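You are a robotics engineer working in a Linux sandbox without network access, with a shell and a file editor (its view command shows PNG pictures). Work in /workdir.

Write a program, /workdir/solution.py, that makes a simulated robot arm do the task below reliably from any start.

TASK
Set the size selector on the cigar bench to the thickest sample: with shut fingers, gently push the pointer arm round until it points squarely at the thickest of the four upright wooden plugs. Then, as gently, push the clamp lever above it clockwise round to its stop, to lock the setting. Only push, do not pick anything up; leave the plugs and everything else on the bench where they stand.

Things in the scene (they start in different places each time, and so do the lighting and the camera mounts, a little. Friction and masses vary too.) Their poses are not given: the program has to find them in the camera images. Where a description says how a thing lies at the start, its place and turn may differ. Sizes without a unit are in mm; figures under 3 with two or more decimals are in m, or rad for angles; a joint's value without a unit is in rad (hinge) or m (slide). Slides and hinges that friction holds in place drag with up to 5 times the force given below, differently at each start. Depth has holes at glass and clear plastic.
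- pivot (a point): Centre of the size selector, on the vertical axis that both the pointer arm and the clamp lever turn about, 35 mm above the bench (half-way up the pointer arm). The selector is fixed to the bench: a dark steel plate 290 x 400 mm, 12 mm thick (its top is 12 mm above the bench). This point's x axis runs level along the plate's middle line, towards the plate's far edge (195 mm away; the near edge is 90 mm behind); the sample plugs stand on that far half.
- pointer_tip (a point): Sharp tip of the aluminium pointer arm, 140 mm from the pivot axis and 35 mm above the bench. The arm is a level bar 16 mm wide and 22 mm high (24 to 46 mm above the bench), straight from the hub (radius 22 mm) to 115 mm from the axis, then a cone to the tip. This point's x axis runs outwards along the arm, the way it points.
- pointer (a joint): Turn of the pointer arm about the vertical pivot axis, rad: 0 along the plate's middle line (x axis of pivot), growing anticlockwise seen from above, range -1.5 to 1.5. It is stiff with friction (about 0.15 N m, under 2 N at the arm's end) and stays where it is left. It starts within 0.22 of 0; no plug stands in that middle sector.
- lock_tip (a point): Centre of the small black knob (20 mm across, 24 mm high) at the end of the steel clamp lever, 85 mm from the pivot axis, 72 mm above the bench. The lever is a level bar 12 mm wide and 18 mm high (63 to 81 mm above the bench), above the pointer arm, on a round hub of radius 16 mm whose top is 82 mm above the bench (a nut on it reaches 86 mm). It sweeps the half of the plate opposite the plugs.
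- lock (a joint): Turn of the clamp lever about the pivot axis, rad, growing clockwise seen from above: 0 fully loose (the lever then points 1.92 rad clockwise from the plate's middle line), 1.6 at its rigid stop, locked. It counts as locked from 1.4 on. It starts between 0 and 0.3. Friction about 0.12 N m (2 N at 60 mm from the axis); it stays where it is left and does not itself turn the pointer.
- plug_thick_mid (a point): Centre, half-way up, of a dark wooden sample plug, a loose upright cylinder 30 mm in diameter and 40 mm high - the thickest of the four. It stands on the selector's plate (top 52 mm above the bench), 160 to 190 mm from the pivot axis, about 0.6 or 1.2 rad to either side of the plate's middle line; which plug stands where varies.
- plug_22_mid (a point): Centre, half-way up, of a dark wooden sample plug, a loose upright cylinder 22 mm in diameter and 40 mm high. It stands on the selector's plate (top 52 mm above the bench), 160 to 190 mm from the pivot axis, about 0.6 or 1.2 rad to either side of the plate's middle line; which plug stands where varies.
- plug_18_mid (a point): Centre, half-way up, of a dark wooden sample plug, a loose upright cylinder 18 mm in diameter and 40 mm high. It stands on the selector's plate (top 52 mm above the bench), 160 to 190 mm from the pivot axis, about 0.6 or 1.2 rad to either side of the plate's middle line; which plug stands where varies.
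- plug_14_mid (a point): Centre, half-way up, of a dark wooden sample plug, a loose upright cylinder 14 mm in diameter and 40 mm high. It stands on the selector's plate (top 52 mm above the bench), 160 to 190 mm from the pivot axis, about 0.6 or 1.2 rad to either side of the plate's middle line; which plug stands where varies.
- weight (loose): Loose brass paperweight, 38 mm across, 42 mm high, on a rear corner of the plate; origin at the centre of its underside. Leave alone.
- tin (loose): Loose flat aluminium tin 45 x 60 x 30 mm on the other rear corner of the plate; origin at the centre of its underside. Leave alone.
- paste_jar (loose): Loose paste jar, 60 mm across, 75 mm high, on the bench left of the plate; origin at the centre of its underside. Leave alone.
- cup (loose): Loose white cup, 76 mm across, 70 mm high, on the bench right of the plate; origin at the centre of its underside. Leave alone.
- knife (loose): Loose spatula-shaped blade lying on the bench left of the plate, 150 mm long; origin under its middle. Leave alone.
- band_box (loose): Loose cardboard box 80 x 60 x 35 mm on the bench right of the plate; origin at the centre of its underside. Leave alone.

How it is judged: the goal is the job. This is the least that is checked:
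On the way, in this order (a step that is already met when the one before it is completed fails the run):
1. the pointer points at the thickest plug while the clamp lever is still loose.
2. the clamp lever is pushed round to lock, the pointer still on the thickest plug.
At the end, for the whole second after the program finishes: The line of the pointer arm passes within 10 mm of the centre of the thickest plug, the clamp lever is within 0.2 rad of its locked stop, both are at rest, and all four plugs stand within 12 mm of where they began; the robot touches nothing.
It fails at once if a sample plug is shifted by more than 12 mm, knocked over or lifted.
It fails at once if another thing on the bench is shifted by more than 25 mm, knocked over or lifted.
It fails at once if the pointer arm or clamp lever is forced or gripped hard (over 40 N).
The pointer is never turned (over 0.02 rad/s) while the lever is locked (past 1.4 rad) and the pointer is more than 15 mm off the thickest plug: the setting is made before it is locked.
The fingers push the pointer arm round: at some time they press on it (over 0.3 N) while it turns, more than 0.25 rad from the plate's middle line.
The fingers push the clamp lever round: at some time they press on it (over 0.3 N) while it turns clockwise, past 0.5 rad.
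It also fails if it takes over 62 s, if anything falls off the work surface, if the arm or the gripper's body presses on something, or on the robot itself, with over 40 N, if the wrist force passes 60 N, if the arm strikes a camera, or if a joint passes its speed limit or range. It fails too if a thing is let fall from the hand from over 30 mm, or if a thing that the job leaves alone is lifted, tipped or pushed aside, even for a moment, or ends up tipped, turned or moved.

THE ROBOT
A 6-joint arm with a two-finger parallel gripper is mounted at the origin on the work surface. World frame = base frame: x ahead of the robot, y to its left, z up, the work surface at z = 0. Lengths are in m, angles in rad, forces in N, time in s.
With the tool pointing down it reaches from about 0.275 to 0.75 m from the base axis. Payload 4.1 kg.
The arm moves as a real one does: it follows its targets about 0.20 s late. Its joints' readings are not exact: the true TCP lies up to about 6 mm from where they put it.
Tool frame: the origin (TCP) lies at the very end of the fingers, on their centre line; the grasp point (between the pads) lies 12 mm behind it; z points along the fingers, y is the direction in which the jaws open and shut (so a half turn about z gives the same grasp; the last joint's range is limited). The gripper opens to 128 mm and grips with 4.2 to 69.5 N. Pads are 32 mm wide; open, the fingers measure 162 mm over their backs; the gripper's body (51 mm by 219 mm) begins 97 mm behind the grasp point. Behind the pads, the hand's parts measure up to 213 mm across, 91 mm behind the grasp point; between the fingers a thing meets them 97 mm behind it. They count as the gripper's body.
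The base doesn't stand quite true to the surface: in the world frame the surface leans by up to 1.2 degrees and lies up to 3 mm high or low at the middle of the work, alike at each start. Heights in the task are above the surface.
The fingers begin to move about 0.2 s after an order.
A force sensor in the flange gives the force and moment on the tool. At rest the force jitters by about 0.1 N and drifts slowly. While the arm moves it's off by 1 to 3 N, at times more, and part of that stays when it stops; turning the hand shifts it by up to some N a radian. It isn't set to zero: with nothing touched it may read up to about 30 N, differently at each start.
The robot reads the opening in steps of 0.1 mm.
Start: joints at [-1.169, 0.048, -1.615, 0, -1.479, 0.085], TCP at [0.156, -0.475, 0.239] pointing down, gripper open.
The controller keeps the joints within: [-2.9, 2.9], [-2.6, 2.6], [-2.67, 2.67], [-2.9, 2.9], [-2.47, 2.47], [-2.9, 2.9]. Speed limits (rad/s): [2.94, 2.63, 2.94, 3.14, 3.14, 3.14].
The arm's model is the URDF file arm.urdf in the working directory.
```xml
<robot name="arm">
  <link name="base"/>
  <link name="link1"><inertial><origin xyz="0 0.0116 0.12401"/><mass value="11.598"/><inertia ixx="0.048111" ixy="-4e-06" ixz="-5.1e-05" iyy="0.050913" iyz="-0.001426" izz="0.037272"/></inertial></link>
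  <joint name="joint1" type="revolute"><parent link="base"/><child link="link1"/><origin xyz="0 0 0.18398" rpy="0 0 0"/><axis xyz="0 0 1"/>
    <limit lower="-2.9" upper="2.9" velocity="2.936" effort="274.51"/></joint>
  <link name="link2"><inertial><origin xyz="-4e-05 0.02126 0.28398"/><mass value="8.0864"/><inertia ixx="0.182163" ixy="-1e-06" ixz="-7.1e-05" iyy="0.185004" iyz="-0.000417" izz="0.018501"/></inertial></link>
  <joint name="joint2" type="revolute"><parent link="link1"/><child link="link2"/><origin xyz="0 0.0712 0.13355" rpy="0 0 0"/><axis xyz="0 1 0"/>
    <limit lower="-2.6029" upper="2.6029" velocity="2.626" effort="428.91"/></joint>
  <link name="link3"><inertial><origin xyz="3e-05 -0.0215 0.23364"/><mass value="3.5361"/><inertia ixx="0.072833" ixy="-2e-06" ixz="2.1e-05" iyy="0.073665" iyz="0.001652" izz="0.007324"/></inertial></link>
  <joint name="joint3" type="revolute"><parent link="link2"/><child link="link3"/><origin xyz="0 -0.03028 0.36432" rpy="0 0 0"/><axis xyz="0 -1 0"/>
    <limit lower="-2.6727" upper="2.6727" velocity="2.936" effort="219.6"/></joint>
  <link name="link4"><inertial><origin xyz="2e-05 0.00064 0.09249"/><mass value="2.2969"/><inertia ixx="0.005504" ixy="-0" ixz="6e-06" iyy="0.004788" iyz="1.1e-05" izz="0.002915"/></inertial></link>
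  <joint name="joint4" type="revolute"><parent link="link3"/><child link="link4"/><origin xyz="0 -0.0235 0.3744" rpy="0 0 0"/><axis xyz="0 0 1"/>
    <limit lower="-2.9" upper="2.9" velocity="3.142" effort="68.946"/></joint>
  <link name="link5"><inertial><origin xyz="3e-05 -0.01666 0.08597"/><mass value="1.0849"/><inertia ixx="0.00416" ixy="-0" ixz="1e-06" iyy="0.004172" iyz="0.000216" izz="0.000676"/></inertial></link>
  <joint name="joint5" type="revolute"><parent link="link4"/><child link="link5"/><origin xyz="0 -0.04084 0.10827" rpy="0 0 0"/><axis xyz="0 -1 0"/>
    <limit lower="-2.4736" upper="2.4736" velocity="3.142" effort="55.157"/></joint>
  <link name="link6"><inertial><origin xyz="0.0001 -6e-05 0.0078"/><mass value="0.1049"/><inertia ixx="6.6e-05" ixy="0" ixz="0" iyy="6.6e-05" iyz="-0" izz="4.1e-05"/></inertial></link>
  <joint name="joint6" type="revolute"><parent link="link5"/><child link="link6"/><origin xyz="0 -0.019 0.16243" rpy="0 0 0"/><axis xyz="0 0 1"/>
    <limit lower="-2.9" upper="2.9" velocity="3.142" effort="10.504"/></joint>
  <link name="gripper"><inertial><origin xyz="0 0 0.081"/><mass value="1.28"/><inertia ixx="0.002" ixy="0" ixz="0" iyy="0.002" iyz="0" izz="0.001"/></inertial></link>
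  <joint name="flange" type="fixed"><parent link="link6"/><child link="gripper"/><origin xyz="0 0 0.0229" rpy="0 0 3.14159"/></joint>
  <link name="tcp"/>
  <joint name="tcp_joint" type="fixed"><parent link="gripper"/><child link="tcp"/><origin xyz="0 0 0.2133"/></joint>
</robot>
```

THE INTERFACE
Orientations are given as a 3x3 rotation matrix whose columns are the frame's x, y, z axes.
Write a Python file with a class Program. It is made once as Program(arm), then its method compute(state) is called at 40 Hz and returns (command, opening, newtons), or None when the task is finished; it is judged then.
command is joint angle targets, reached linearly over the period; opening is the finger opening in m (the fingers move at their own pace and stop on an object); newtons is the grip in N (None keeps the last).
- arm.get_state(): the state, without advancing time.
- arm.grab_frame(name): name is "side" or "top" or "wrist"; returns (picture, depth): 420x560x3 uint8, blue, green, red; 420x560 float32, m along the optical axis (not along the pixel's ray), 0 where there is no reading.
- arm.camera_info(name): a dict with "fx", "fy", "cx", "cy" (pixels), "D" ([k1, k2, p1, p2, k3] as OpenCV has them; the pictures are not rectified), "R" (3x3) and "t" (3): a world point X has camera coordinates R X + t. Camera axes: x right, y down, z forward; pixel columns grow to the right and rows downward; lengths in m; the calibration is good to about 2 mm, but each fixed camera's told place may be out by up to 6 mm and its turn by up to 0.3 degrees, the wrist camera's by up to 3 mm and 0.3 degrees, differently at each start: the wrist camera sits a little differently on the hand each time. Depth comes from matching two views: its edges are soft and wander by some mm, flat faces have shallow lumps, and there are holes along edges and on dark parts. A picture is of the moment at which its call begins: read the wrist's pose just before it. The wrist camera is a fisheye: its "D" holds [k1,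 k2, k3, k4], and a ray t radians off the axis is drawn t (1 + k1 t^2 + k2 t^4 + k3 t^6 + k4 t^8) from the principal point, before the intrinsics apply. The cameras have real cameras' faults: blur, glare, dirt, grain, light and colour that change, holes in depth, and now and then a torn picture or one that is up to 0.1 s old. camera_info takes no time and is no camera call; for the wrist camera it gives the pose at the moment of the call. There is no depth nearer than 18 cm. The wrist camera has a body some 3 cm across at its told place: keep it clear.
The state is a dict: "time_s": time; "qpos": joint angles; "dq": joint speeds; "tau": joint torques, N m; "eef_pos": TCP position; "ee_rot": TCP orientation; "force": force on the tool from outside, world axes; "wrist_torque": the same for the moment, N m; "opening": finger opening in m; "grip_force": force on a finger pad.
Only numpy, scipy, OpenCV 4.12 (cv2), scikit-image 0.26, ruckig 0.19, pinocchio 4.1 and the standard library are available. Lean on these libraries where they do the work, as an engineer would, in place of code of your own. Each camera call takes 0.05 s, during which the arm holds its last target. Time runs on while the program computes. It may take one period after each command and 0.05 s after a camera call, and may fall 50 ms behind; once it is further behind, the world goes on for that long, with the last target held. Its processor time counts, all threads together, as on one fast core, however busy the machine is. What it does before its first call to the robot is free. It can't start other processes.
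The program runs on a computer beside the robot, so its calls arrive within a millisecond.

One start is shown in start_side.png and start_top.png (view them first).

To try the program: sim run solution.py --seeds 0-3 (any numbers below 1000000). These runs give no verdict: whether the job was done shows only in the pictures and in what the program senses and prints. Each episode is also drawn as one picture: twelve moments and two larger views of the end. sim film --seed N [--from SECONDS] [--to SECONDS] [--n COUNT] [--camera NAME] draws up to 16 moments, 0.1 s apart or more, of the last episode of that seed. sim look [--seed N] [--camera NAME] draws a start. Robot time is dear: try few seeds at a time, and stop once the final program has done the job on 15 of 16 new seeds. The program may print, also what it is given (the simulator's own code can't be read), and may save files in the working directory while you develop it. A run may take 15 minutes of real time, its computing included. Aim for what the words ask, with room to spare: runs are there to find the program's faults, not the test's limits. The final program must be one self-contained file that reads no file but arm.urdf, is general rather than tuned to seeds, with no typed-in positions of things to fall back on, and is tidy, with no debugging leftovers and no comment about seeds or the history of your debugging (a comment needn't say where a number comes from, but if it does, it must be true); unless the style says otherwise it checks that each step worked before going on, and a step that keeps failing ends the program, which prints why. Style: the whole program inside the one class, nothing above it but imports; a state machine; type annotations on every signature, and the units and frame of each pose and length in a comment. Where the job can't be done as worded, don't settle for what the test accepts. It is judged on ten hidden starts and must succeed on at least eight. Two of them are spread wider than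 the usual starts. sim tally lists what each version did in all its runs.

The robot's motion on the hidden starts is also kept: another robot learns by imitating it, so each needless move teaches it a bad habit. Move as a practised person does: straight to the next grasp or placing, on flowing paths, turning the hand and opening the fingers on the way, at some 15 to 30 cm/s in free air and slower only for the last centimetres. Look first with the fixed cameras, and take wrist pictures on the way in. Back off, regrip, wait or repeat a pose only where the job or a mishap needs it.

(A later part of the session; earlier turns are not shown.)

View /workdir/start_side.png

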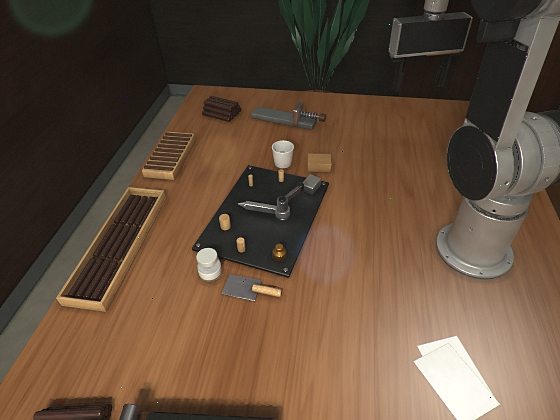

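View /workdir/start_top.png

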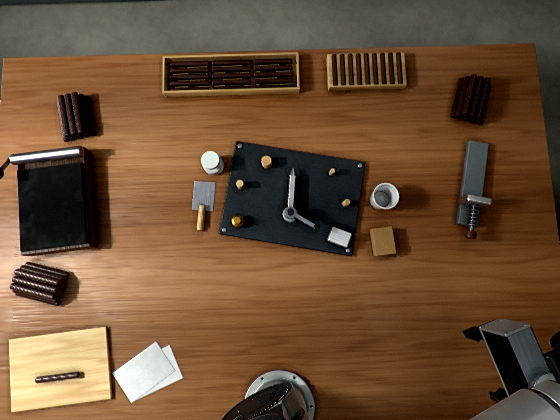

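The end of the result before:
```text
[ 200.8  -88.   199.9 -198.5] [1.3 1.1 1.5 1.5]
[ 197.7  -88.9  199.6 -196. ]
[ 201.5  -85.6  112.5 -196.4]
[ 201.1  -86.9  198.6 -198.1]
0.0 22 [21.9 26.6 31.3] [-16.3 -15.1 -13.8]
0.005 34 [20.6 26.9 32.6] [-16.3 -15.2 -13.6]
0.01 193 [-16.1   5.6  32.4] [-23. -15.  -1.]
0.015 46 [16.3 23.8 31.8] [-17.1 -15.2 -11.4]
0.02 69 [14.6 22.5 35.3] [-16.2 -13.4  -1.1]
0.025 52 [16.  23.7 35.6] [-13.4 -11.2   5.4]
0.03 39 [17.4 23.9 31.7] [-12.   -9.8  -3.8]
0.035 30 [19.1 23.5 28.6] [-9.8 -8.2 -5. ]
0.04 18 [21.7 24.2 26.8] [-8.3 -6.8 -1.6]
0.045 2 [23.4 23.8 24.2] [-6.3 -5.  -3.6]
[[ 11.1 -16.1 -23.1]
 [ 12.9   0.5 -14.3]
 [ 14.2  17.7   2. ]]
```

```bash
cd /workdir; cat > solution.py <<'E'
from collections import deque
from typing import Any, Callable

import cv2
import numpy as np
import pinocchio as pin
from ruckig import InputParameter, OutputParameter, Result, Ruckig, Synchronization
from scipy.ndimage import uniform_filter1d
from scipy.optimize import least_squares


class Program:
    """Turns the selector's pointer to the thickest plug, then locks the clamp lever.

    The shut fingers point straight down and do both pushes on one circle round the pivot.

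    Units are m, rad, s and N. Frames:
      world     the robot's base frame.
      selector  origin on the bench under the pivot, x along the plate's middle line, z up.
    A bearing is an angle about the pivot, anticlockwise from the selector's x axis.
    """

    PERIOD = 0.025  # s, control period
    LAG = 0.20  # s, by which the arm follows its targets
    WRIST_RANGE = 2.8  # rad, the part of the last joint's range that is used

    # The selector: lengths in m in the selector frame, angles in rad.
    PLATE_MIDDLE = np.array([0.055, 0.0])
    PLATE_HALF = np.array([0.145, 0.200])
    PLATE_TOP = 0.012
    PLUG_HEIGHT = 0.040
    PLUG_BEARINGS = (-1.2, -0.6, 0.6, 1.2)
    LEVER_LOOSE = -1.92  # bearing
    LEVER_STOP = -3.52  # bearing

    # The fingertips: m from the pivot axis, and m above the bench.
    RADIUS = 0.092
    POINTER_HEIGHT = 0.030
    LEVER_HEIGHT = 0.064
    HOVER_HEIGHT = 0.125

    # Bearing differences, rad.
    POINTER_TOUCH = 0.275  # from the TCP to the pointer's line, with a finger's back on it
    LEVER_TOUCH = 0.290  # from the TCP to the lever's line, with the fingers' side on its knob
    GAP = 0.16  # room left between the fingers and a part before pushing it
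    BACK_OFF = 0.08  # release after a push
    POINTER_CREEP = 0.13  # slow last stretch of the pointer's push
    LEVER_CREEP = 0.07  # slow last stretch of the lever's push
    LOCK_TOLERANCE = 0.14  # from the stop
    AIM_TOLERANCE = 0.006  # m, from the pointer's line to the plug's centre

    # Rates about the pivot, rad/s.
    FREE_RATE = 2.2
    PUSH_RATE = 0.75
    AIM_RATE = 0.16
    SEAT_RATE = 0.10

    FORCE_LIMIT = 22.0  # N, more than friction can explain
    STOP_FORCE = 3.5  # N above friction, that tells the lever's stop
    MAX_LOOKS = 4
    MAX_RETRIES = 3

    # Axes of the motion generator: the centre of the fingertips' circle (world x, y, z, m), the
    # TCP's angle on it (rad from world x), its height above the centre (m), and the twist of the
    # tool's x axis from the outward direction (rad, anticlockwise).
    CENTRE, ANGLE, HEIGHT, TWIST = slice(0, 3), 3, 4, 5

    def __init__(self, arm: Any) -> None:
        self.model = pin.buildModelFromUrdf("arm.urdf")
        self.data = self.model.createData()
        self.tcp = self.model.getFrameId("tcp")
        self.arm = arm
        self.rays = {name: self._pixel_rays(name) for name in ("top", "side", "wrist")}

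        self.generator = Ruckig(6, self.PERIOD)
        self.motion = InputParameter(6)
        self.motion.max_acceleration = [0.6, 0.6, 0.3, 5.0, 0.6, 5.0]
        self.motion.max_jerk = [3.0, 3.0, 3.0, 40.0, 4.0, 30.0]
        self.motion.per_dof_synchronization = [
            Synchronization.No if axis in (2, self.HEIGHT) else Synchronization.Time
            for axis in range(6)]
        self.step = OutputParameter(6)
        self.moving = False
        self.arrived = False  # the targets have reached the goal; the arm is LAG behind them

        self.sensed = arm.get_state()
        self.joints = np.array(self.sensed["qpos"])  # rad, latest targets
        self.sent = deque(maxlen=40)  # (time in s, ANGLE in rad) of the latest targets
        self.forces = deque(maxlen=3)  # N, world, latest readings
        self.free_force = np.zeros(3)  # N, world, the reading with nothing touched
        self.drags = deque(maxlen=10)  # N, the lever's resistance before its stop

        self.frame = pin.SE3.Identity()  # selector frame in the world, m
        self.plug = np.zeros(2)  # thickest plug's centre, selector x, y, m
        self.pointer = 0.0  # bearing, rad
        self.lever = 0.0  # bearing, rad
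        self.aimed = False  # the pointer has been seen to point at the plug
        self.sense = 1.0  # of the pointer's push: 1 anticlockwise, -1 clockwise
        self.bias = 0.0  # rad, by which the pushed pointer is anticlockwise of where expected
        self.retries = 0

        self.state: Callable[[], None] | None = self._survey
        self.entered = self.sensed["time_s"]  # s, when the state began
        self.looks = 0  # pictures tried in this state
        self.findings: list[Any] = []  # what they showed

    def compute(self, state: dict[str, Any]) -> tuple[np.ndarray, float, float] | None:
        """Runs the present state, then gives joint targets (rad), opening (m) and grip (N)."""
        self.sensed = state
        self.forces.append(np.array(state["force"]))
        self.state()
        if self.state is None:
            return None
        if self.moving:
            self._advance()
        return self.joints, 0.0, 15.0

    # ------------------------------------------------------------------ states

    def _survey(self) -> None:
        """Finds the selector and the thickest plug with the fixed cameras."""
        self.looks += 1
        if self._read_scene():
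            self._start_motion()
            self._begin_push()
        elif self.looks >= self.MAX_LOOKS:
            self._finish("the selector and its thickest plug could not be made out")

    def _approach(self) -> None:
        """Travels to above the landing place, and bends down into the descent."""
        left = self._pose(self.motion.target_position) - self._pose(self.motion.current_position)
        if np.hypot(*left[:2]) < 0.035 and abs(left[3]) < 0.3:
            self.free_force = np.mean(self.forces, axis=0)
            self._move(height=self.LEVER_HEIGHT if self.aimed else self.POINTER_HEIGHT)
            self._enter(self._descend)

    def _descend(self) -> None:
        """Comes down beside the part, correcting the selector's place with the wrist camera."""
        if self._pressing_hard():
            self._recover("the fingers came down on something")
        elif not self.aimed and self.looks < 2 and self._elapsed() > 0.35 + 0.25 * self.looks:
            self.looks += 1
            self._correct_frame()
        elif self._left(self.HEIGHT) < 0.006:
            if self.aimed:
                self._begin_lever_swing()
            else:
                self._begin_pointer_swing()

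    def _swing_pointer(self) -> None:
        """Pushes the pointer round, slowing down just short of the plug."""
        if self._pressing_hard():
            self._recover("the pointer resisted too much")
        elif self.arrived:
            self._move(bearing=self._aimed_bearing(), rate=self.AIM_RATE)
            self._enter(self._aim_pointer)

    def _aim_pointer(self) -> None:
        """Creeps on to the plug's line, and lets the wrist camera correct where to end."""
        if self._pressing_hard():
            self._recover("the pointer resisted too much")
        elif self.arrived:
            self._enter(self._settle)
        elif self.looks < 2 and self._elapsed() > 0.22 + 0.12 * self.looks:
            self.looks += 1
            self._correct_aim()

    def _settle(self) -> None:
        """Lets the arm catch up, then releases the pointer."""
        if self._elapsed() > 0.1:
            self.pointer = self._plug_bearing()
            self._move(bearing=self._aimed_bearing() - self.sense * self.BACK_OFF)
            self._enter(self._release)

    def _release(self) -> None:
        """Starts to rise once the fingers are off the pointer."""
        if self._left(self.ANGLE) < 0.7 * self.BACK_OFF:
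            self._move(height=self.LEVER_HEIGHT)
            self._enter(self._rise)

    def _rise(self) -> None:
        """Heads for the lever as soon as the pointer is not in the way."""
        if self.sense > 0 or self._left(self.HEIGHT) < 0.008:
            self._move(bearing=self.lever + self.LEVER_TOUCH + self.GAP, twist=self._lever_twist(),
                       end_rate=-self.PUSH_RATE)
            self._enter(self._transfer)

    def _transfer(self) -> None:
        """Goes round to the lever, checking the pointer with the wrist camera on the way."""
        height = self.sensed["eef_pos"][2] - self.frame.translation[2]  # m above the bench
        if self.aimed:
            if self.arrived:
                self._begin_lever_swing()
        elif self.looks >= self.MAX_LOOKS or self.arrived:
            self._recover("the pointer could not be checked")
        elif height > self.LEVER_HEIGHT - 0.008:
            self.looks += 1
            self.free_force = np.mean(self.forces, axis=0)
            expected = self.pointer
            if self._check_pointer(self._view("wrist")) and not self.aimed:
                self.bias += self.pointer - expected
                if self._may_retry("the pointer missed the plug"):
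                    self._begin_push()

    def _swing_lever(self) -> None:
        """Pushes the lever round, slowing down just short of its stop."""
        self.drags.append(self._lever_drag())
        if self._pressing_hard():
            self._recover("the lever resisted too much")
        elif self.arrived:
            self._move(bearing=self.LEVER_STOP + self.LEVER_TOUCH - 0.2, rate=self.SEAT_RATE)
            self._enter(self._seat_lever)

    def _seat_lever(self) -> None:
        """Creeps on until the force tells that the lever is on its stop."""
        if self._lever_drag() > np.median(self.drags) + self.STOP_FORCE or self._pressing_hard():
            self._back_away()
            self._enter(self._withdraw)
        elif self.arrived:
            self._recover("the lever's stop was not felt")

    def _withdraw(self) -> None:
        """Rises clear, and checks the lever with the side camera."""
        if self._clear_of_selector():
            self.looks += 1
            if self._check_lever(self._view("side")) and self._locked():
                self._finish("")
            elif self.looks >= self.MAX_LOOKS:
                self._recover("the lever was not seen at its stop")

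    def _escape(self) -> None:
        """Rises clear after a mishap, then goes where the wrist camera sees the whole selector."""
        if self._clear_of_selector():
            if self.retries > self.MAX_RETRIES:
                self._finish("a step kept failing")
            else:
                self._move(bearing=-np.pi, twist=np.pi)
                self._enter(self._review)

    def _review(self) -> None:
        """Looks at the pointer and the lever afresh, and takes up whatever is left to do."""
        if not self.arrived:
            self.entered = self.sensed["time_s"]
        elif self._elapsed() > 2 * self.LAG:
            self.looks += 1
            view = self._view("wrist")
            if not (self._check_pointer(view) and self._check_lever(view)):
                if self.looks >= self.MAX_LOOKS:
                    self._finish("the pointer and the lever could not be seen again")
            elif self._locked():
                self._finish("" if self.aimed else "the lever is locked with the pointer off")
            else:
                self.frame = view[0]
                self._begin_push()

    # ------------------------------------------------------------------ transitions

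    def _enter(self, state: Callable[[], None]) -> None:
        self.state = state
        self.entered = self.sensed["time_s"]
        self.looks = 0
        self.findings = []

    def _finish(self, failure: str) -> None:
        print(f"Stopped: {failure}." if failure else "Set to the thickest plug and locked.")
        self.state = None

    def _may_retry(self, reason: str) -> bool:
        """Reports a mishap; once there have been too many, takes the hand away to end."""
        print(f"Mishap: {reason}.")
        self.retries += 1
        if self.retries > self.MAX_RETRIES:
            self._back_away()
            self._enter(self._escape)
        return self.retries <= self.MAX_RETRIES

    def _recover(self, reason: str) -> None:
        if self._may_retry(reason):
            self._back_away()
            self._enter(self._escape)

    def _back_away(self) -> None:
        """Undoes the last of the motion about the pivot, and rises."""
        sense = np.sign(round(self.motion.current_velocity[self.ANGLE], 2))
        bearing = self.motion.current_position[self.ANGLE] - self._yaw()
        self._move(bearing=bearing - sense * 1.5 * self.BACK_OFF, height=self.HOVER_HEIGHT,
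                   twist=self.motion.current_position[self.TWIST])

    def _begin_push(self) -> None:
        """Sets off for above the landing place of the push that is due."""
        if self.aimed:
            bearing, twist = self.lever + self.LEVER_TOUCH + self.GAP, self._lever_twist()
        else:
            self.sense = 1.0 if self._plug_bearing() > self.pointer else -1.0
            bearing = self.pointer - self.sense * (self.POINTER_TOUCH + self.GAP)
            bearing = max(bearing, (self.pointer + self.lever) / 2)  # keeps clear of the lever
            twist = self.sense * self.POINTER_TOUCH
        self._move(centre=self.frame.translation, bearing=bearing, height=self.HOVER_HEIGHT,
                   twist=twist)
        self._enter(self._approach)

    def _begin_pointer_swing(self) -> None:
        if abs(self._plug_bearing() - self.pointer) > 1.5 * self.POINTER_CREEP:
            self._move(bearing=self._aimed_bearing() - self.sense * self.POINTER_CREEP,
                       rate=self.PUSH_RATE, end_rate=self.sense * self.AIM_RATE)
        else:
            self._move(bearing=self._aimed_bearing(), rate=self.AIM_RATE)
        self._enter(self._swing_pointer)

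    def _begin_lever_swing(self) -> None:
        self._move(bearing=self.LEVER_STOP + self.LEVER_TOUCH + self.LEVER_CREEP,
                   rate=self.PUSH_RATE, end_rate=-self.SEAT_RATE)
        self._enter(self._swing_lever)

    # ------------------------------------------------------------------ what the states ask

    def _elapsed(self) -> float:
        return self.sensed["time_s"] - self.entered

    def _yaw(self) -> float:
        """Direction of the plate's middle line, rad from world x."""
        return float(np.arctan2(self.frame.rotation[1, 0], self.frame.rotation[0, 0]))

    def _plug_bearing(self) -> float:
        return float(np.arctan2(self.plug[1], self.plug[0]))

    def _aimed_bearing(self) -> float:
        """The TCP's bearing (rad) at which the pushed pointer points at the plug."""
        return self._plug_bearing() - self.sense * self.POINTER_TOUCH - self.bias

    def _lever_twist(self) -> float:
        """The twist (rad) that lays the fingers' side along the lever."""
        return np.pi / 2 - self.LEVER_TOUCH

    def _locked(self) -> bool:
        return self.lever < self.LEVER_STOP + self.LOCK_TOLERANCE

    def _clear_of_selector(self) -> bool:
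        return self.sensed["eef_pos"][2] - self.frame.translation[2] > self.HOVER_HEIGHT - 0.004

    def _contact_force(self) -> np.ndarray:
        """Force on the fingers, N, world."""
        return np.mean(self.forces, axis=0) - self.free_force

    def _pressing_hard(self) -> bool:
        return bool(np.linalg.norm(self._contact_force()) > self.FORCE_LIMIT)

    def _lever_drag(self) -> float:
        """Force (N) against the fingers' clockwise motion."""
        x, y, _ = self.sensed["eef_pos"] - self.frame.translation  # m, world axes
        return float(self._contact_force()[:2] @ [-y, x] / np.hypot(x, y))

    # ------------------------------------------------------------------ motion

    def _start_motion(self) -> None:
        """Starts the generator at the hand's present pose, with its circle carried along."""
        sense = 1.0 if self._plug_bearing() > self.pointer else -1.0
        angle = self._yaw() + self.pointer - sense * (self.POINTER_TOUCH + self.GAP)
        tcp, rotation = self.sensed["eef_pos"], self.sensed["ee_rot"]  # m, world
        level = self.frame.translation[2]  # m, world z of the bench
        self.motion.current_position = self.motion.target_position = [
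            tcp[0] - self.RADIUS * np.cos(angle), tcp[1] - self.RADIUS * np.sin(angle), level,
            angle, tcp[2] - level, np.arctan2(rotation[1, 0], rotation[0, 0]) - angle]
        self.moving = True

    def _move(self, centre: np.ndarray | None = None, bearing: float | None = None,
              height: float | None = None, twist: float | None = None,
              rate: float = FREE_RATE, end_rate: float = 0.0) -> None:
        """Gives the named axes new goals, which they make for without stopping.

        centre is in m in the world, height in m above the bench, bearing and twist in rad. The
        hand goes round the pivot at up to rate and passes its goal at end_rate, in rad/s.
        """
        goal = np.array(self.motion.target_position)
        angle = None if bearing is None else bearing + self._yaw()
        for axis, value in ((self.CENTRE, centre), (self.ANGLE, angle), (self.HEIGHT, height),
                            (self.TWIST, twist)):
            if value is not None:
                goal[axis] = value
        travel = np.abs(goal - self.motion.current_position)[:2]  # m, world x and y
        speeds = np.maximum(0.29 * travel / max(np.hypot(*travel), 1e-9), 0.05)  # m/s
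        self.motion.target_position = goal
        self.motion.target_velocity = [0.0, 0.0, 0.0, end_rate, 0.0, 0.0]
        self.motion.max_velocity = [*speeds, 0.05, rate, 0.15, 2.0]
        self.arrived = False

    def _left(self, axis: int) -> float:
        """How far (m or rad) an axis' target still is from its goal."""
        return abs(self.motion.target_position[axis] - self.motion.current_position[axis])

    def _pose(self, axes: list[float]) -> np.ndarray:
        """The TCP's world x, y, z (m) and the heading of the tool's x axis (rad from world x)."""
        x, y, z, angle, height, twist = axes
        return np.array([x + self.RADIUS * np.cos(angle), y + self.RADIUS * np.sin(angle),
                         z + height, angle + twist])

    def _advance(self) -> None:
        """Steps the joint targets on, making up for time spent on pictures."""
        now = self.arm.get_state()["time_s"]
        periods = round((now - self.sent[-1][0]) / self.PERIOD) if self.sent else 1
        for _ in range(int(np.clip(periods, 1, 3))):
            if not self.arrived:
                self.arrived = self.generator.update(self.motion, self.step) == Result.Finished
                self.step.pass_to_input(self.motion)
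        self.sent.append((now, self.motion.current_position[self.ANGLE]))
        self.joints = self._solve_joints(self._pose(self.motion.current_position))

    def _solve_joints(self, pose: np.ndarray) -> np.ndarray:
        """Joint angles (rad) near the latest ones that point the tool down at a _pose."""
        rotation = pin.rpy.rpyToMatrix(np.pi, 0.0, pose[3])
        joints = self.joints.copy()
        for _ in range(4):
            jacobian = pin.computeFrameJacobian(self.model, self.data, joints, self.tcp,
                                                pin.LOCAL_WORLD_ALIGNED)
            tcp = pin.updateFramePlacement(self.model, self.data, self.tcp)  # m, world
            error = np.r_[pose[:3] - tcp.translation, pin.log3(rotation @ tcp.rotation.T)]
            joints += np.linalg.solve(jacobian.T @ jacobian + 1e-5 * np.eye(6), jacobian.T @ error)
        joints[5] = np.clip(joints[5], -self.WRIST_RANGE, self.WRIST_RANGE)
        return joints

    # ------------------------------------------------------------------ reading the scene
    # A view is (the selector frame in the world as that picture has it, the picture's points in
    # the selector frame, the camera's place in the selector frame), all in m. Each picture is
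    # fitted to the plate on its own, so a camera's calibration error drops out of the bearings.

    def _read_scene(self) -> bool:
        """Measures the selector, its parts and the plugs; False if any of them is in doubt."""
        shots = [self._shoot(name) for name in ("top", "side", "top")]
        guess = self._find_selector(shots[0][0])
        if guess is None:
            return False
        views = [self._fit_plate(*shot, guess) for shot in shots]
        if any(view is None for view in views):
            return False
        tops = views[::2]
        pointers = [self._see_pointer(view, 0.0, 0.5, 0.05) for view in tops]
        levers = [self._see_lever(view) for view in tops]
        bearing = self._thickest_plug(views, ("top", "side", "top"))
        if bearing is None:
            return False
        plugs = [self._see_plug(view, bearing) for view in tops]
        if any(found is None for found in pointers + levers + plugs):
            return False
        self.frame = tops[0][0]
        self.pointer, self.lever = float(np.mean(pointers)), float(np.mean(levers))
        self.plug = np.mean(plugs, axis=0)
        return bool(np.ptp(pointers) < 0.08 and np.ptp(levers) < 0.12)

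    def _correct_frame(self) -> None:
        """Moves the fingertips' circle to where the wrist camera finds the selector."""
        view = self._view("wrist")
        if view is None:
            return
        origin = view[0].translation.copy()  # m, world
        self.findings.append(origin[2])
        origin[2] = max(self.findings)  # a late picture from a sinking hand shows the plate too low
        self.frame = pin.SE3(self.frame.rotation, origin)
        self._move(centre=origin)

    def _correct_aim(self) -> None:
        """Compares the pushed pointer's bearing with the hand's, and moves the push's end."""
        pushed = np.interp(self.sensed["time_s"] - self.LAG, *np.transpose(self.sent))
        expected = pushed - self._yaw() + self.sense * self.POINTER_TOUCH  # bearing, rad
        seen = self._see_pointer(self._view("wrist"), expected, 0.2, self.RADIUS + 0.022)
        if seen is None or abs(seen - expected) > 0.1:
            return
        self.findings.append(seen - expected)
        self.bias = max(self.findings, key=lambda bias: self.sense * bias)  # late ones show less
        bearing = self.motion.current_position[self.ANGLE] - self._yaw()
        left = max(self.sense * (self._aimed_bearing() - bearing), 0.005)  # rad
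        self._move(bearing=bearing + self.sense * left, rate=self.AIM_RATE)

    def _check_pointer(self, view: tuple | None) -> bool:
        """Measures the pointer against the plug in one view; False if either is not seen."""
        pointer = self._see_pointer(view, 0.0, 1.5, 0.09)
        plug = self._see_plug(view, self._plug_bearing())
        if pointer is None or plug is None:
            return False
        self.pointer, self.plug = pointer, plug
        miss = np.hypot(*plug) * (pointer - self._plug_bearing())  # m
        self.aimed = bool(abs(miss) < self.AIM_TOLERANCE)
        print(f"The pointer's line passes {1000 * miss:+.1f} mm from the plug's centre.")
        return True

    def _check_lever(self, view: tuple | None) -> bool:
        """Measures the lever; False if it is not seen."""
        lever = self._see_lever(view)
        if lever is None:
            return False
        self.lever = lever
        print(f"The lever is {lever - self.LEVER_STOP:+.2f} rad from its stop.")
        return True

    # ------------------------------------------------------------------ perception

    def _pixel_rays(self, name: str) -> np.ndarray:
        """Each pixel's ray at 1 m depth, camera frame; zero in the fisheye's outer ring."""
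        info = self.arm.camera_info(name)
        matrix = np.array([[info["fx"], 0, info["cx"]], [0, info["fy"], info["cy"]], [0, 0, 1]])
        pixels = np.mgrid[:420, :560][::-1].reshape(2, -1).T.astype(float)
        used = np.hypot(*(pixels - matrix[:2, 2]).T) < 1.3 * info["fx"]
        undistort = cv2.fisheye.undistortPoints if name == "wrist" else cv2.undistortPoints
        rays = np.zeros((len(pixels), 3), np.float32)
        rays[used, :2] = undistort(pixels[used, None], matrix, np.array(info["D"], float))[:, 0]
        rays[used, 2] = 1.0
        return rays

    def _shoot(self, name: str) -> tuple[np.ndarray, np.ndarray]:
        """Takes a picture: its points near the bench and the camera's place, m, world."""
        info = self.arm.camera_info(name)
        depth = self.arm.grab_frame(name)[1].ravel()
        rotation = np.array(info["R"], np.float32)
        eye = -rotation.T @ np.array(info["t"], np.float32)
        offsets = (self.rays[name] * depth[:, None]) @ rotation
        return offsets.compress(np.abs(offsets[:, 2] + eye[2] - 0.04) < 0.07, axis=0) + eye, eye

    def _view(self, name: str) -> tuple | None:
        return self._fit_plate(*self._shoot(name), self.frame)

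    @staticmethod
    def _fit_plane(points: np.ndarray) -> np.ndarray:
        """(a, b, c) of the plane z = a x + b y + c that most of the points (m) lie on."""
        basis = np.c_[points[:, :2], np.ones(len(points))]
        plane = np.array([0.0, 0.0, np.median(points[:, 2])])
        for tolerance in (0.015, 0.007, 0.005, 0.005):
            near = np.abs(basis @ plane - points[:, 2]) < tolerance
            plane = np.linalg.lstsq(basis[near], points[near, 2], rcond=None)[0]
        return plane

    @staticmethod
    def _frame_on(plane: np.ndarray, place: np.ndarray, yaw: float) -> pin.SE3:
        """The frame that lies on a plane at place (x, y, m), turned by yaw (rad)."""
        rotation = pin.exp3(np.array([plane[1], -plane[0], 0.0])) @ pin.rpy.rpyToMatrix(0, 0, yaw)
        return pin.SE3(rotation, np.r_[place, plane @ [*place, 1.0]])

    @staticmethod
    def _into(frame: pin.SE3, points: np.ndarray) -> np.ndarray:
        """Points (m) in a frame's own coordinates."""
        return (points - frame.translation) @ frame.rotation

    @staticmethod
    def _project(points: np.ndarray, eye: np.ndarray, level: float) -> np.ndarray:
        """x, y (m) where the points' rays cross z = level, which blurred depth does not shift."""
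        return eye[:2] + (points[:, :2] - eye[:2]) * (eye[2] - level) / (eye[2] - points[:, 2:])

    def _outside_plate(self, xy: np.ndarray, shift: np.ndarray = np.zeros(3)) -> np.ndarray:
        """How far (m) places lie outside the plate, if it is shifted by x, y (m) and yaw (rad)."""
        x, y = xy[:, 0] - shift[0], xy[:, 1] - shift[1]
        cos, sin = np.cos(shift[2]), np.sin(shift[2])
        return np.maximum(np.abs(cos * x + sin * y - self.PLATE_MIDDLE[0]) - self.PLATE_HALF[0],
                          np.abs(cos * y - sin * x) - self.PLATE_HALF[1])

    def _find_selector(self, points: np.ndarray) -> pin.SE3 | None:
        """Rough selector frame from points (m, world): the tall hub with plate all round it."""
        points = points[(points[:, 0] > 0.15) & (np.hypot(points[:, 0], points[:, 1]) < 0.95)]
        if len(points) < 5000:
            return None
        plane = self._fit_plane(points[::20])
        xy, height = points[:, :2], points[:, 2] - points[:, :2] @ plane[:2] - plane[2]
        cell = 0.005  # m
        corner = xy.min(axis=0)
        cells = ((xy - corner) / cell).astype(int)
        shape = cells.max(axis=0) + 1
        index = cells[:, 0] * shape[1] + cells[:, 1]
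        tall, raised, low = (
            np.bincount(index[chosen], minlength=shape.prod()).reshape(shape).astype(np.float32)
            for chosen in (height > 0.065, np.abs(height - self.PLATE_TOP) < 0.006, height < 0.018))
        on_plate = cv2.blur(raised, (33, 33)) > 0.8 * cv2.blur(low, (33, 33))
        score = cv2.GaussianBlur(tall, (0, 0), 2.0) * on_plate
        if score.max() < 0.5:
            return None
        hub = corner + (np.array(np.unravel_index(score.argmax(), shape)) + 0.5) * cell
        near = (np.hypot(*(xy - hub).T) < 0.3) & (height < 0.018)
        xy, raised = (xy[near] - hub)[::6], height[near][::6] > self.PLATE_TOP / 2
        yaw = max(np.arange(-1.2, 1.2, 0.03), key=lambda yaw: np.mean(
            (self._outside_plate(xy, np.array([0.0, 0.0, yaw])) < 0) == raised))
        return self._frame_on(plane, hub, yaw)

    def _fit_plate(self, points: np.ndarray, eye: np.ndarray, guess: pin.SE3) -> tuple | None:
        """The view of world points (m) in which the plate's top and edges fit; None if they don't."""
        points, eye = self._into(guess, points), self._into(guess, eye)
        outside = self._outside_plate(points)
        top = points[(outside < -0.015) & (points[:, 2] < 0.04)][::5]
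        if len(top) < 200:
            return None
        level = self._frame_on(self._fit_plane(top) - [0, 0, self.PLATE_TOP], np.zeros(2), 0.0)
        points, eye = self._into(level, points[outside < 0.035]), self._into(level, eye)
        rim = points[(self._outside_plate(points) > -0.03) & (points[:, 2] < 0.018)]
        xy = self._project(rim, eye, self.PLATE_TOP)
        raised = np.clip(rim[:, 2] / self.PLATE_TOP, 0.0, 1.0)
        if len(rim) < 500:
            return None
        fit = least_squares(
            lambda shift: np.clip(0.5 - self._outside_plate(xy, shift) / 0.01, 0.0, 1.0) - raised,
            np.zeros(3), x_scale=[0.01, 0.01, 0.05], method="lm", ftol=1e-4, max_nfev=60)
        doubt = np.linalg.eigvalsh(fit.jac.T @ fit.jac * np.outer([1, 1, 5], [1, 1, 5]))[0]
        if np.mean(np.abs(fit.fun) > 0.7) > 0.05 or np.hypot(*fit.x[:2]) > 0.025 or doubt < 1e5:
            return None
        shift = self._frame_on(np.zeros(3), fit.x[:2], fit.x[2])
        return guess * level * shift, self._into(shift, points), self._into(shift, eye)

    def _see_bar(self, view: tuple | None, heights: tuple[float, float, float],
                 radii: tuple[float, float], middle: float, spread: float) -> float | None:
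        """Bearing (rad) of the bar within spread of the bearing middle; None if not seen.

        heights are the lowest, middle and highest of its points, radii their nearest and farthest
        from the pivot axis, in m.
        """
        if view is None:
            return None
        _, points, eye = view
        layer = points[(points[:, 2] > heights[0]) & (points[:, 2] < heights[2])]
        places = self._project(layer, eye, heights[1]) @ [1, 1j] * np.exp(-1j * middle)
        places = places[(np.abs(places) > radii[0]) & (np.abs(places) < radii[1])
                        & (np.abs(np.angle(places)) < spread)]
        counts, edges = np.histogram(np.angle(places), np.arange(-spread, spread + 0.02, 0.02))
        turn = edges[uniform_filter1d(counts.astype(float), 7).argmax()] + 0.01
        for _ in range(3):
            bar = places[np.abs(np.angle(places * np.exp(-1j * turn)) * places) < 0.014]
            if len(bar) < 25:
                return None
            turn = np.angle(bar.sum())
        return float(middle + turn)

    def _see_pointer(self, view: tuple | None, middle: float, spread: float,
                     nearest: float) -> float | None:
        """The pointer's bearing (rad), from its part beyond nearest (m from the pivot axis)."""
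        return self._see_bar(view, (0.027, 0.037, 0.051), (nearest, 0.138), middle, spread)

    def _see_lever(self, view: tuple | None) -> float | None:
        """The lever's bearing, rad."""
        middle = (self.LEVER_LOOSE + self.LEVER_STOP) / 2
        return self._see_bar(view, (0.058, 0.073, 0.092), (0.035, 0.1), middle, 1.1)

    def _plug_points(self, view: tuple, bearing: float) -> tuple[np.ndarray, np.ndarray]:
        """Places (selector x + iy, m) and heights above the plate (m) on the plug near a bearing."""
        _, points, eye = view
        points = points[(points[:, 2] > 0.02) & (points[:, 2] < 0.062)]
        places = self._project(points, eye, 0.037) @ [1, 1j]
        near = np.abs(places - 0.175 * np.exp(1j * bearing)) < 0.055
        places, heights = places[near], points[near, 2] - self.PLATE_TOP
        chosen = (np.abs(points[near, :2] @ [1, 1j]) > 0.143) & (heights > 0.014)
        reach = 0.022 + 0.02 * np.abs(eye[:2] @ [1, 1j] - 0.175 * np.exp(1j * bearing)) / eye[2]
        for _ in range(3):
            if chosen.any():
                centre = np.median(places[chosen].real) + 1j * np.median(places[chosen].imag)
                chosen = (np.abs(places - centre) < reach) & (
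                    np.abs(points[near, :2] @ [1, 1j]) > 0.14)
        return places[chosen], heights[chosen]

    def _see_plug(self, view: tuple | None, bearing: float) -> np.ndarray | None:
        """Centre (selector x, y, m) of the plug near a bearing (rad); None if not seen."""
        if view is None:
            return None
        places, heights = self._plug_points(view, bearing)
        places = places[heights > 0.014]
        return np.array([places.real.mean(), places.imag.mean()]) if len(places) >= 40 else None

    def _plug_diameter(self, view: tuple, bearing: float, focal: float) -> float:
        """Diameter (m) of the plug near a bearing (rad), from the bulk it has in the picture."""
        places, heights = self._plug_points(view, bearing)
        ray = view[2] - [0.175 * np.cos(bearing), 0.175 * np.sin(bearing), 0.037]  # m, selector
        distance = np.linalg.norm(ray)
        bulk = heights.sum() / self.PLUG_HEIGHT * (distance / focal) ** 2  # m^2
        end = np.pi / 4 * ray[2] / distance  # bulk = end * diameter^2 + wall * diameter
        wall = self.PLUG_HEIGHT / 2 * np.hypot(*ray[:2]) / distance
        return float((np.sqrt(wall ** 2 + 4 * end * bulk) - wall) / (2 * end))

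    def _thickest_plug(self, views: list[tuple], names: tuple[str, ...]) -> float | None:
        """Nominal bearing (rad) of the plug that is clearly the thickest; None if none is."""
        diameters = np.array([
            [self._plug_diameter(view, bearing, self.arm.camera_info(name)["fx"])
             for bearing in self.PLUG_BEARINGS] for view, name in zip(views, names)])
        diameters = diameters.max(axis=0)  # holes in the depth only make a plug look thinner
        second, first = np.sort(diameters)[-2:]
        return self.PLUG_BEARINGS[diameters.argmax()] if first > second + 0.003 else None
E
cat > dev/off.py <<'E'
import sys,pickle,time,glob,numpy as np
sys.path.insert(0,'/workdir');from solution import Program
np.set_printoptions(precision=1,suppress=True,linewidth=220)
class Arm:
    def __init__(s,d): s.d=d;s.k={'top':0,'side':0,'wrist':0}
    def get_state(s): return s.d['state']
    def camera_info(s,n): return s.d[n+'0'][2]
    def grab_frame(s,n):
        r=s.d[n+str(s.k[n]%2)];s.k[n]+=1;return r[:2]
for k in range(12):
    d=pickle.load(open(f'dev/data/s{k}.pkl','rb'));t=time.process_time();p=Program(Arm(d));t1=time.process_time();ok=p._read_scene();t2=time.process_time()
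    print(k,ok,round(t1-t,2),round(t2-t1,2),p.frame.translation*1e3,round(p._yaw(),3))
    for n in ('top','top','side','side'):
        v=p._view(n)
        if v is None: print('  none');continue
        print('   ',n.ljust(4),(v[0].translation-p.frame.translation)*1e3,np.array([p._plug_diameter(v,b,405) for b in p.PLUG_BEARINGS])*1e3,'ptr %.3f lev %.3f'%(p._see_pointer(v,0,.5,.05),-1.92-p._see_lever(v)),p._see_plug(v,p._plug_bearing())*1e3)
E
OMP_NUM_THREADS=1 python dev/off.py
```

```text
0 True 0.11 0.13 [ 485.4 -153.1    5.4] -0.391
    top  [ 0.3 -0.2  0.4] [19.5 29.8 15.4 16.9] ptr 0.042 lev 0.111 [149.4 -97.7]
    top  [ 0.3 -0.3  0.3] [19.7 29.  14.6 16. ] ptr 0.054 lev 0.105 [149.3 -97.9]
    side [  0.2   1.  -11.4] [16.3 28.7 13.2 15.9] ptr -0.010 lev 0.043 [ 152.2 -107.6]
    side [  0.4   1.9 -11.7] [17.4 28.3 12.3 15.8] ptr 0.005 lev 0.034 [ 152.3 -105.1]
1 True 0.12 0.14 [480.5 -62.1   4.3] 0.067
    top  [-0.1  0.3 -0.1] [13.1 29.3 20.8 18.7] ptr 0.071 lev 0.235 [139.  -94.8]
    top  [-0.2  0.2  0.1] [12.2 27.9 21.4 18.7] ptr 0.077 lev 0.244 [139.5 -95.5]
    side [ 2.7  7.5 -3.1] [13.  28.2 18.6 16.9] ptr 0.065 lev 0.201 [140.7 -99.7]
    side [ 3.2  7.4 -3.2] [13.6 28.4 19.4 17.3] ptr 0.056 lev 0.207 [ 140.6 -100.2]
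2 True 0.11 0.14 [544.2  61.1  -3.9] -0.339
    top  [-0.1  0.2 -0.1] [28.  12.6 19.8 16.7] ptr -0.136 lev 0.129 [  66.9 -164.7]
    top  [-0.8 -0.1 -0.3] [26.6 15.1 18.6 18.2] ptr -0.133 lev 0.109 [  67.9 -165.2]
    side [1.  1.5 0.7] [26.3  9.4 18.9 15.1] ptr -0.163 lev 0.083 [  67.1 -168.4]
    side [1.4 1.  0.6] [28.1 11.1 19.8 16.9] ptr -0.169 lev 0.106 [  66.  -168.6]
3 True 0.11 0.13 [ 500.9 -112.     4.2] -0.323
    top  [-0.1  0.2 -0.1] [14.  31.  20.2 17.6] ptr 0.140 lev 0.128 [ 138.7 -104.8]
    top  [-0.7  0.8 -0.1] [14.6 28.9 21.  15.7] ptr 0.135 lev 0.119 [ 139.1 -104.8]
    side [ 1.8  6.1 -2.7] [11.2 23.4 18.6 16.6] ptr 0.111 lev 0.139 [ 139.1 -105.1]
    side [ 2.7  6.5 -2.6] [ 9.2 27.3 19.1 17.4] ptr 0.109 lev 0.121 [ 140.  -108.6]
4 True 0.12 0.15 [462.8 169.1  -4.1] 0.355
    top  [0.1 0.  0. ] [29.  19.2 21.4 14.7] ptr 0.017 lev 0.063 [  60.9 -162.6]
    top  [ 0.4 -0.6 -0.1] [28.5 18.3 22.5 14.6] ptr 0.046 lev 0.049 [  61.9 -163.6]
    side [ 2.5 -4.6  2.7] [27.  17.3 20.8 12.7] ptr 0.028 lev 0.066 [  60.  -168.5]
    side [ 2.2 -4.3  2.8] [25.9 14.7 21.1 13.3] ptr 0.016 lev 0.049 [  61.  -167.5]
5 True 0.11 0.14 [534. 170.  -8.] -0.175
    top  [ 0.1 -0.1  0.1] [16.5 22.4 14.2 28.7] ptr -0.120 lev 0.096 [ 71.7 171.2]
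    top  [-0.  -0.2 -0.1] [16.6 22.5 12.5 29.6] ptr -0.119 lev 0.093 [ 73.1 171. ]
    side [-0.6  4.   9.4] [15.  19.7 13.7 29. ] ptr -0.131 lev 0.075 [ 72.1 167. ]
    side [-0.6  3.3  9.3] [15.9 20.2 13.5 30.8] ptr -0.138 lev 0.076 [ 72.2 166.9]
6 True 0.11 0.12 [ 527.2 -150.4    1.5] -0.1
    top  [-0.4  0.  -0.2] [13.9 20.4 27.7 17.3] ptr -0.193 lev 0.222 [138.9 103.1]
    top  [ 0.4 -1.3  0. ] [13.6 18.8 29.3 16.7] ptr -0.173 lev 0.239 [137.4 104.2]
    side [-1.2  9.3  3.6] [11.4 21.2 26.3 15.4] ptr -0.227 lev 0.165 [139.  97.]
    side [-0.6  8.8  3.8] [12.2 22.  27.9 16.3] ptr -0.230 lev 0.229 [137.8  98. ]
7 True 0.12 0.14 [534.1  15.4   0.8] -0.218
    top  [ 0.  -0.1 -0.1] [16.7 20.6 25.9 13.6] ptr 0.017 lev 0.253 [142.3  96.7]
    top  [-0.2  0.3  0. ] [17.  21.9 27.3 12.8] ptr 0.009 lev 0.238 [144.4  95.5]
    side [2.1 8.3 1.5] [14.6 19.2 26.2 12.9] ptr -0.042 lev 0.216 [144.5  91.6]
    side [2.  8.2 1.9] [15.6 20.2 25.6 13.3] ptr -0.050 lev 0.241 [144.3  90.8]
8 True 0.12 0.12 [470.4  80.5   1.7] 0.228
    top  [0.1 0.1 0. ] [13.7 20.1 32.1 18.6] ptr 0.215 lev -0.000 [141.9  96.3]
    top  [0.9 0.1 0.2] [12.6 21.2 31.  16.6] ptr 0.225 lev 0.030 [142.5  95.9]
    side [-0.3  0.9  0.7] [11.7 19.7 28.  16.2] ptr 0.217 lev 0.036 [139.6  91.3]
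    side [-1.  1.  1.] [11.6 19.3 29.  15.9] ptr 0.207 lev 0.027 [139.7  91. ]
9 True 0.12 0.13 [507.2  14.5   0.4] 0.223
    top  [-0.3 -0.1 -0.4] [29.7 20.8 13.1 16.3] ptr 0.124 lev 0.039 [  66.9 -156.7]
    top  [ 0.1 -0.3 -0.1] [29.  20.9 11.4 17.1] ptr 0.133 lev 0.028 [  65.  -155.7]
    side [-4.9  6.  -8.4] [23.3 19.  12.3 16. ] ptr 0.100 lev 0.020 [  65.9 -160.9]
    side [-4.7  6.8 -8.3] [24.3 20.1 12.1 15.4] ptr 0.099 lev -0.008 [  66.2 -159.4]
10 True 0.11 0.13 [523.7 -45.7  -0.4] -0.371
    top  [0.2 0.2 0.2] [20.3 15.2 28.1 14.4] ptr -0.069 lev 0.145 [142.1  98.5]
    top  [ 0.3  0.6 -0.1] [22.  16.4 30.6 13.2] ptr -0.067 lev 0.139 [143.7  98.5]
    side [14.5  3.9  3.3] [19.6 15.2 28.2 13. ] ptr -0.087 lev 0.104 [146.9  94.8]
    side [14.   4.7  3.3] [17.1 14.5 27.6 12.6] ptr -0.088 lev 0.079 [146.4  96.2]
11 True 0.12 0.13 [ 480.8 -120.    -1.8] -0.274
    top  [ 0.4 -0.2  0.3] [17.5 33.1 22.4 13.3] ptr -0.084 lev 0.069 [ 149.4 -101.9]
    top  [-0.3 -0.3  0.3] [16.3 32.7 22.3 13. ] ptr -0.072 lev 0.057 [ 150.5 -101.9]
    side [5.6 8.7 1.7] [12.9 27.7 20.9 13.2] ptr -0.130 lev 0.009 [ 152.3 -106.4]
    side [5.1 7.5 1.5] [17.8 30.3 18.7 12.2] ptr -0.103 lev -0.010 [ 153.6 -105.4]
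```

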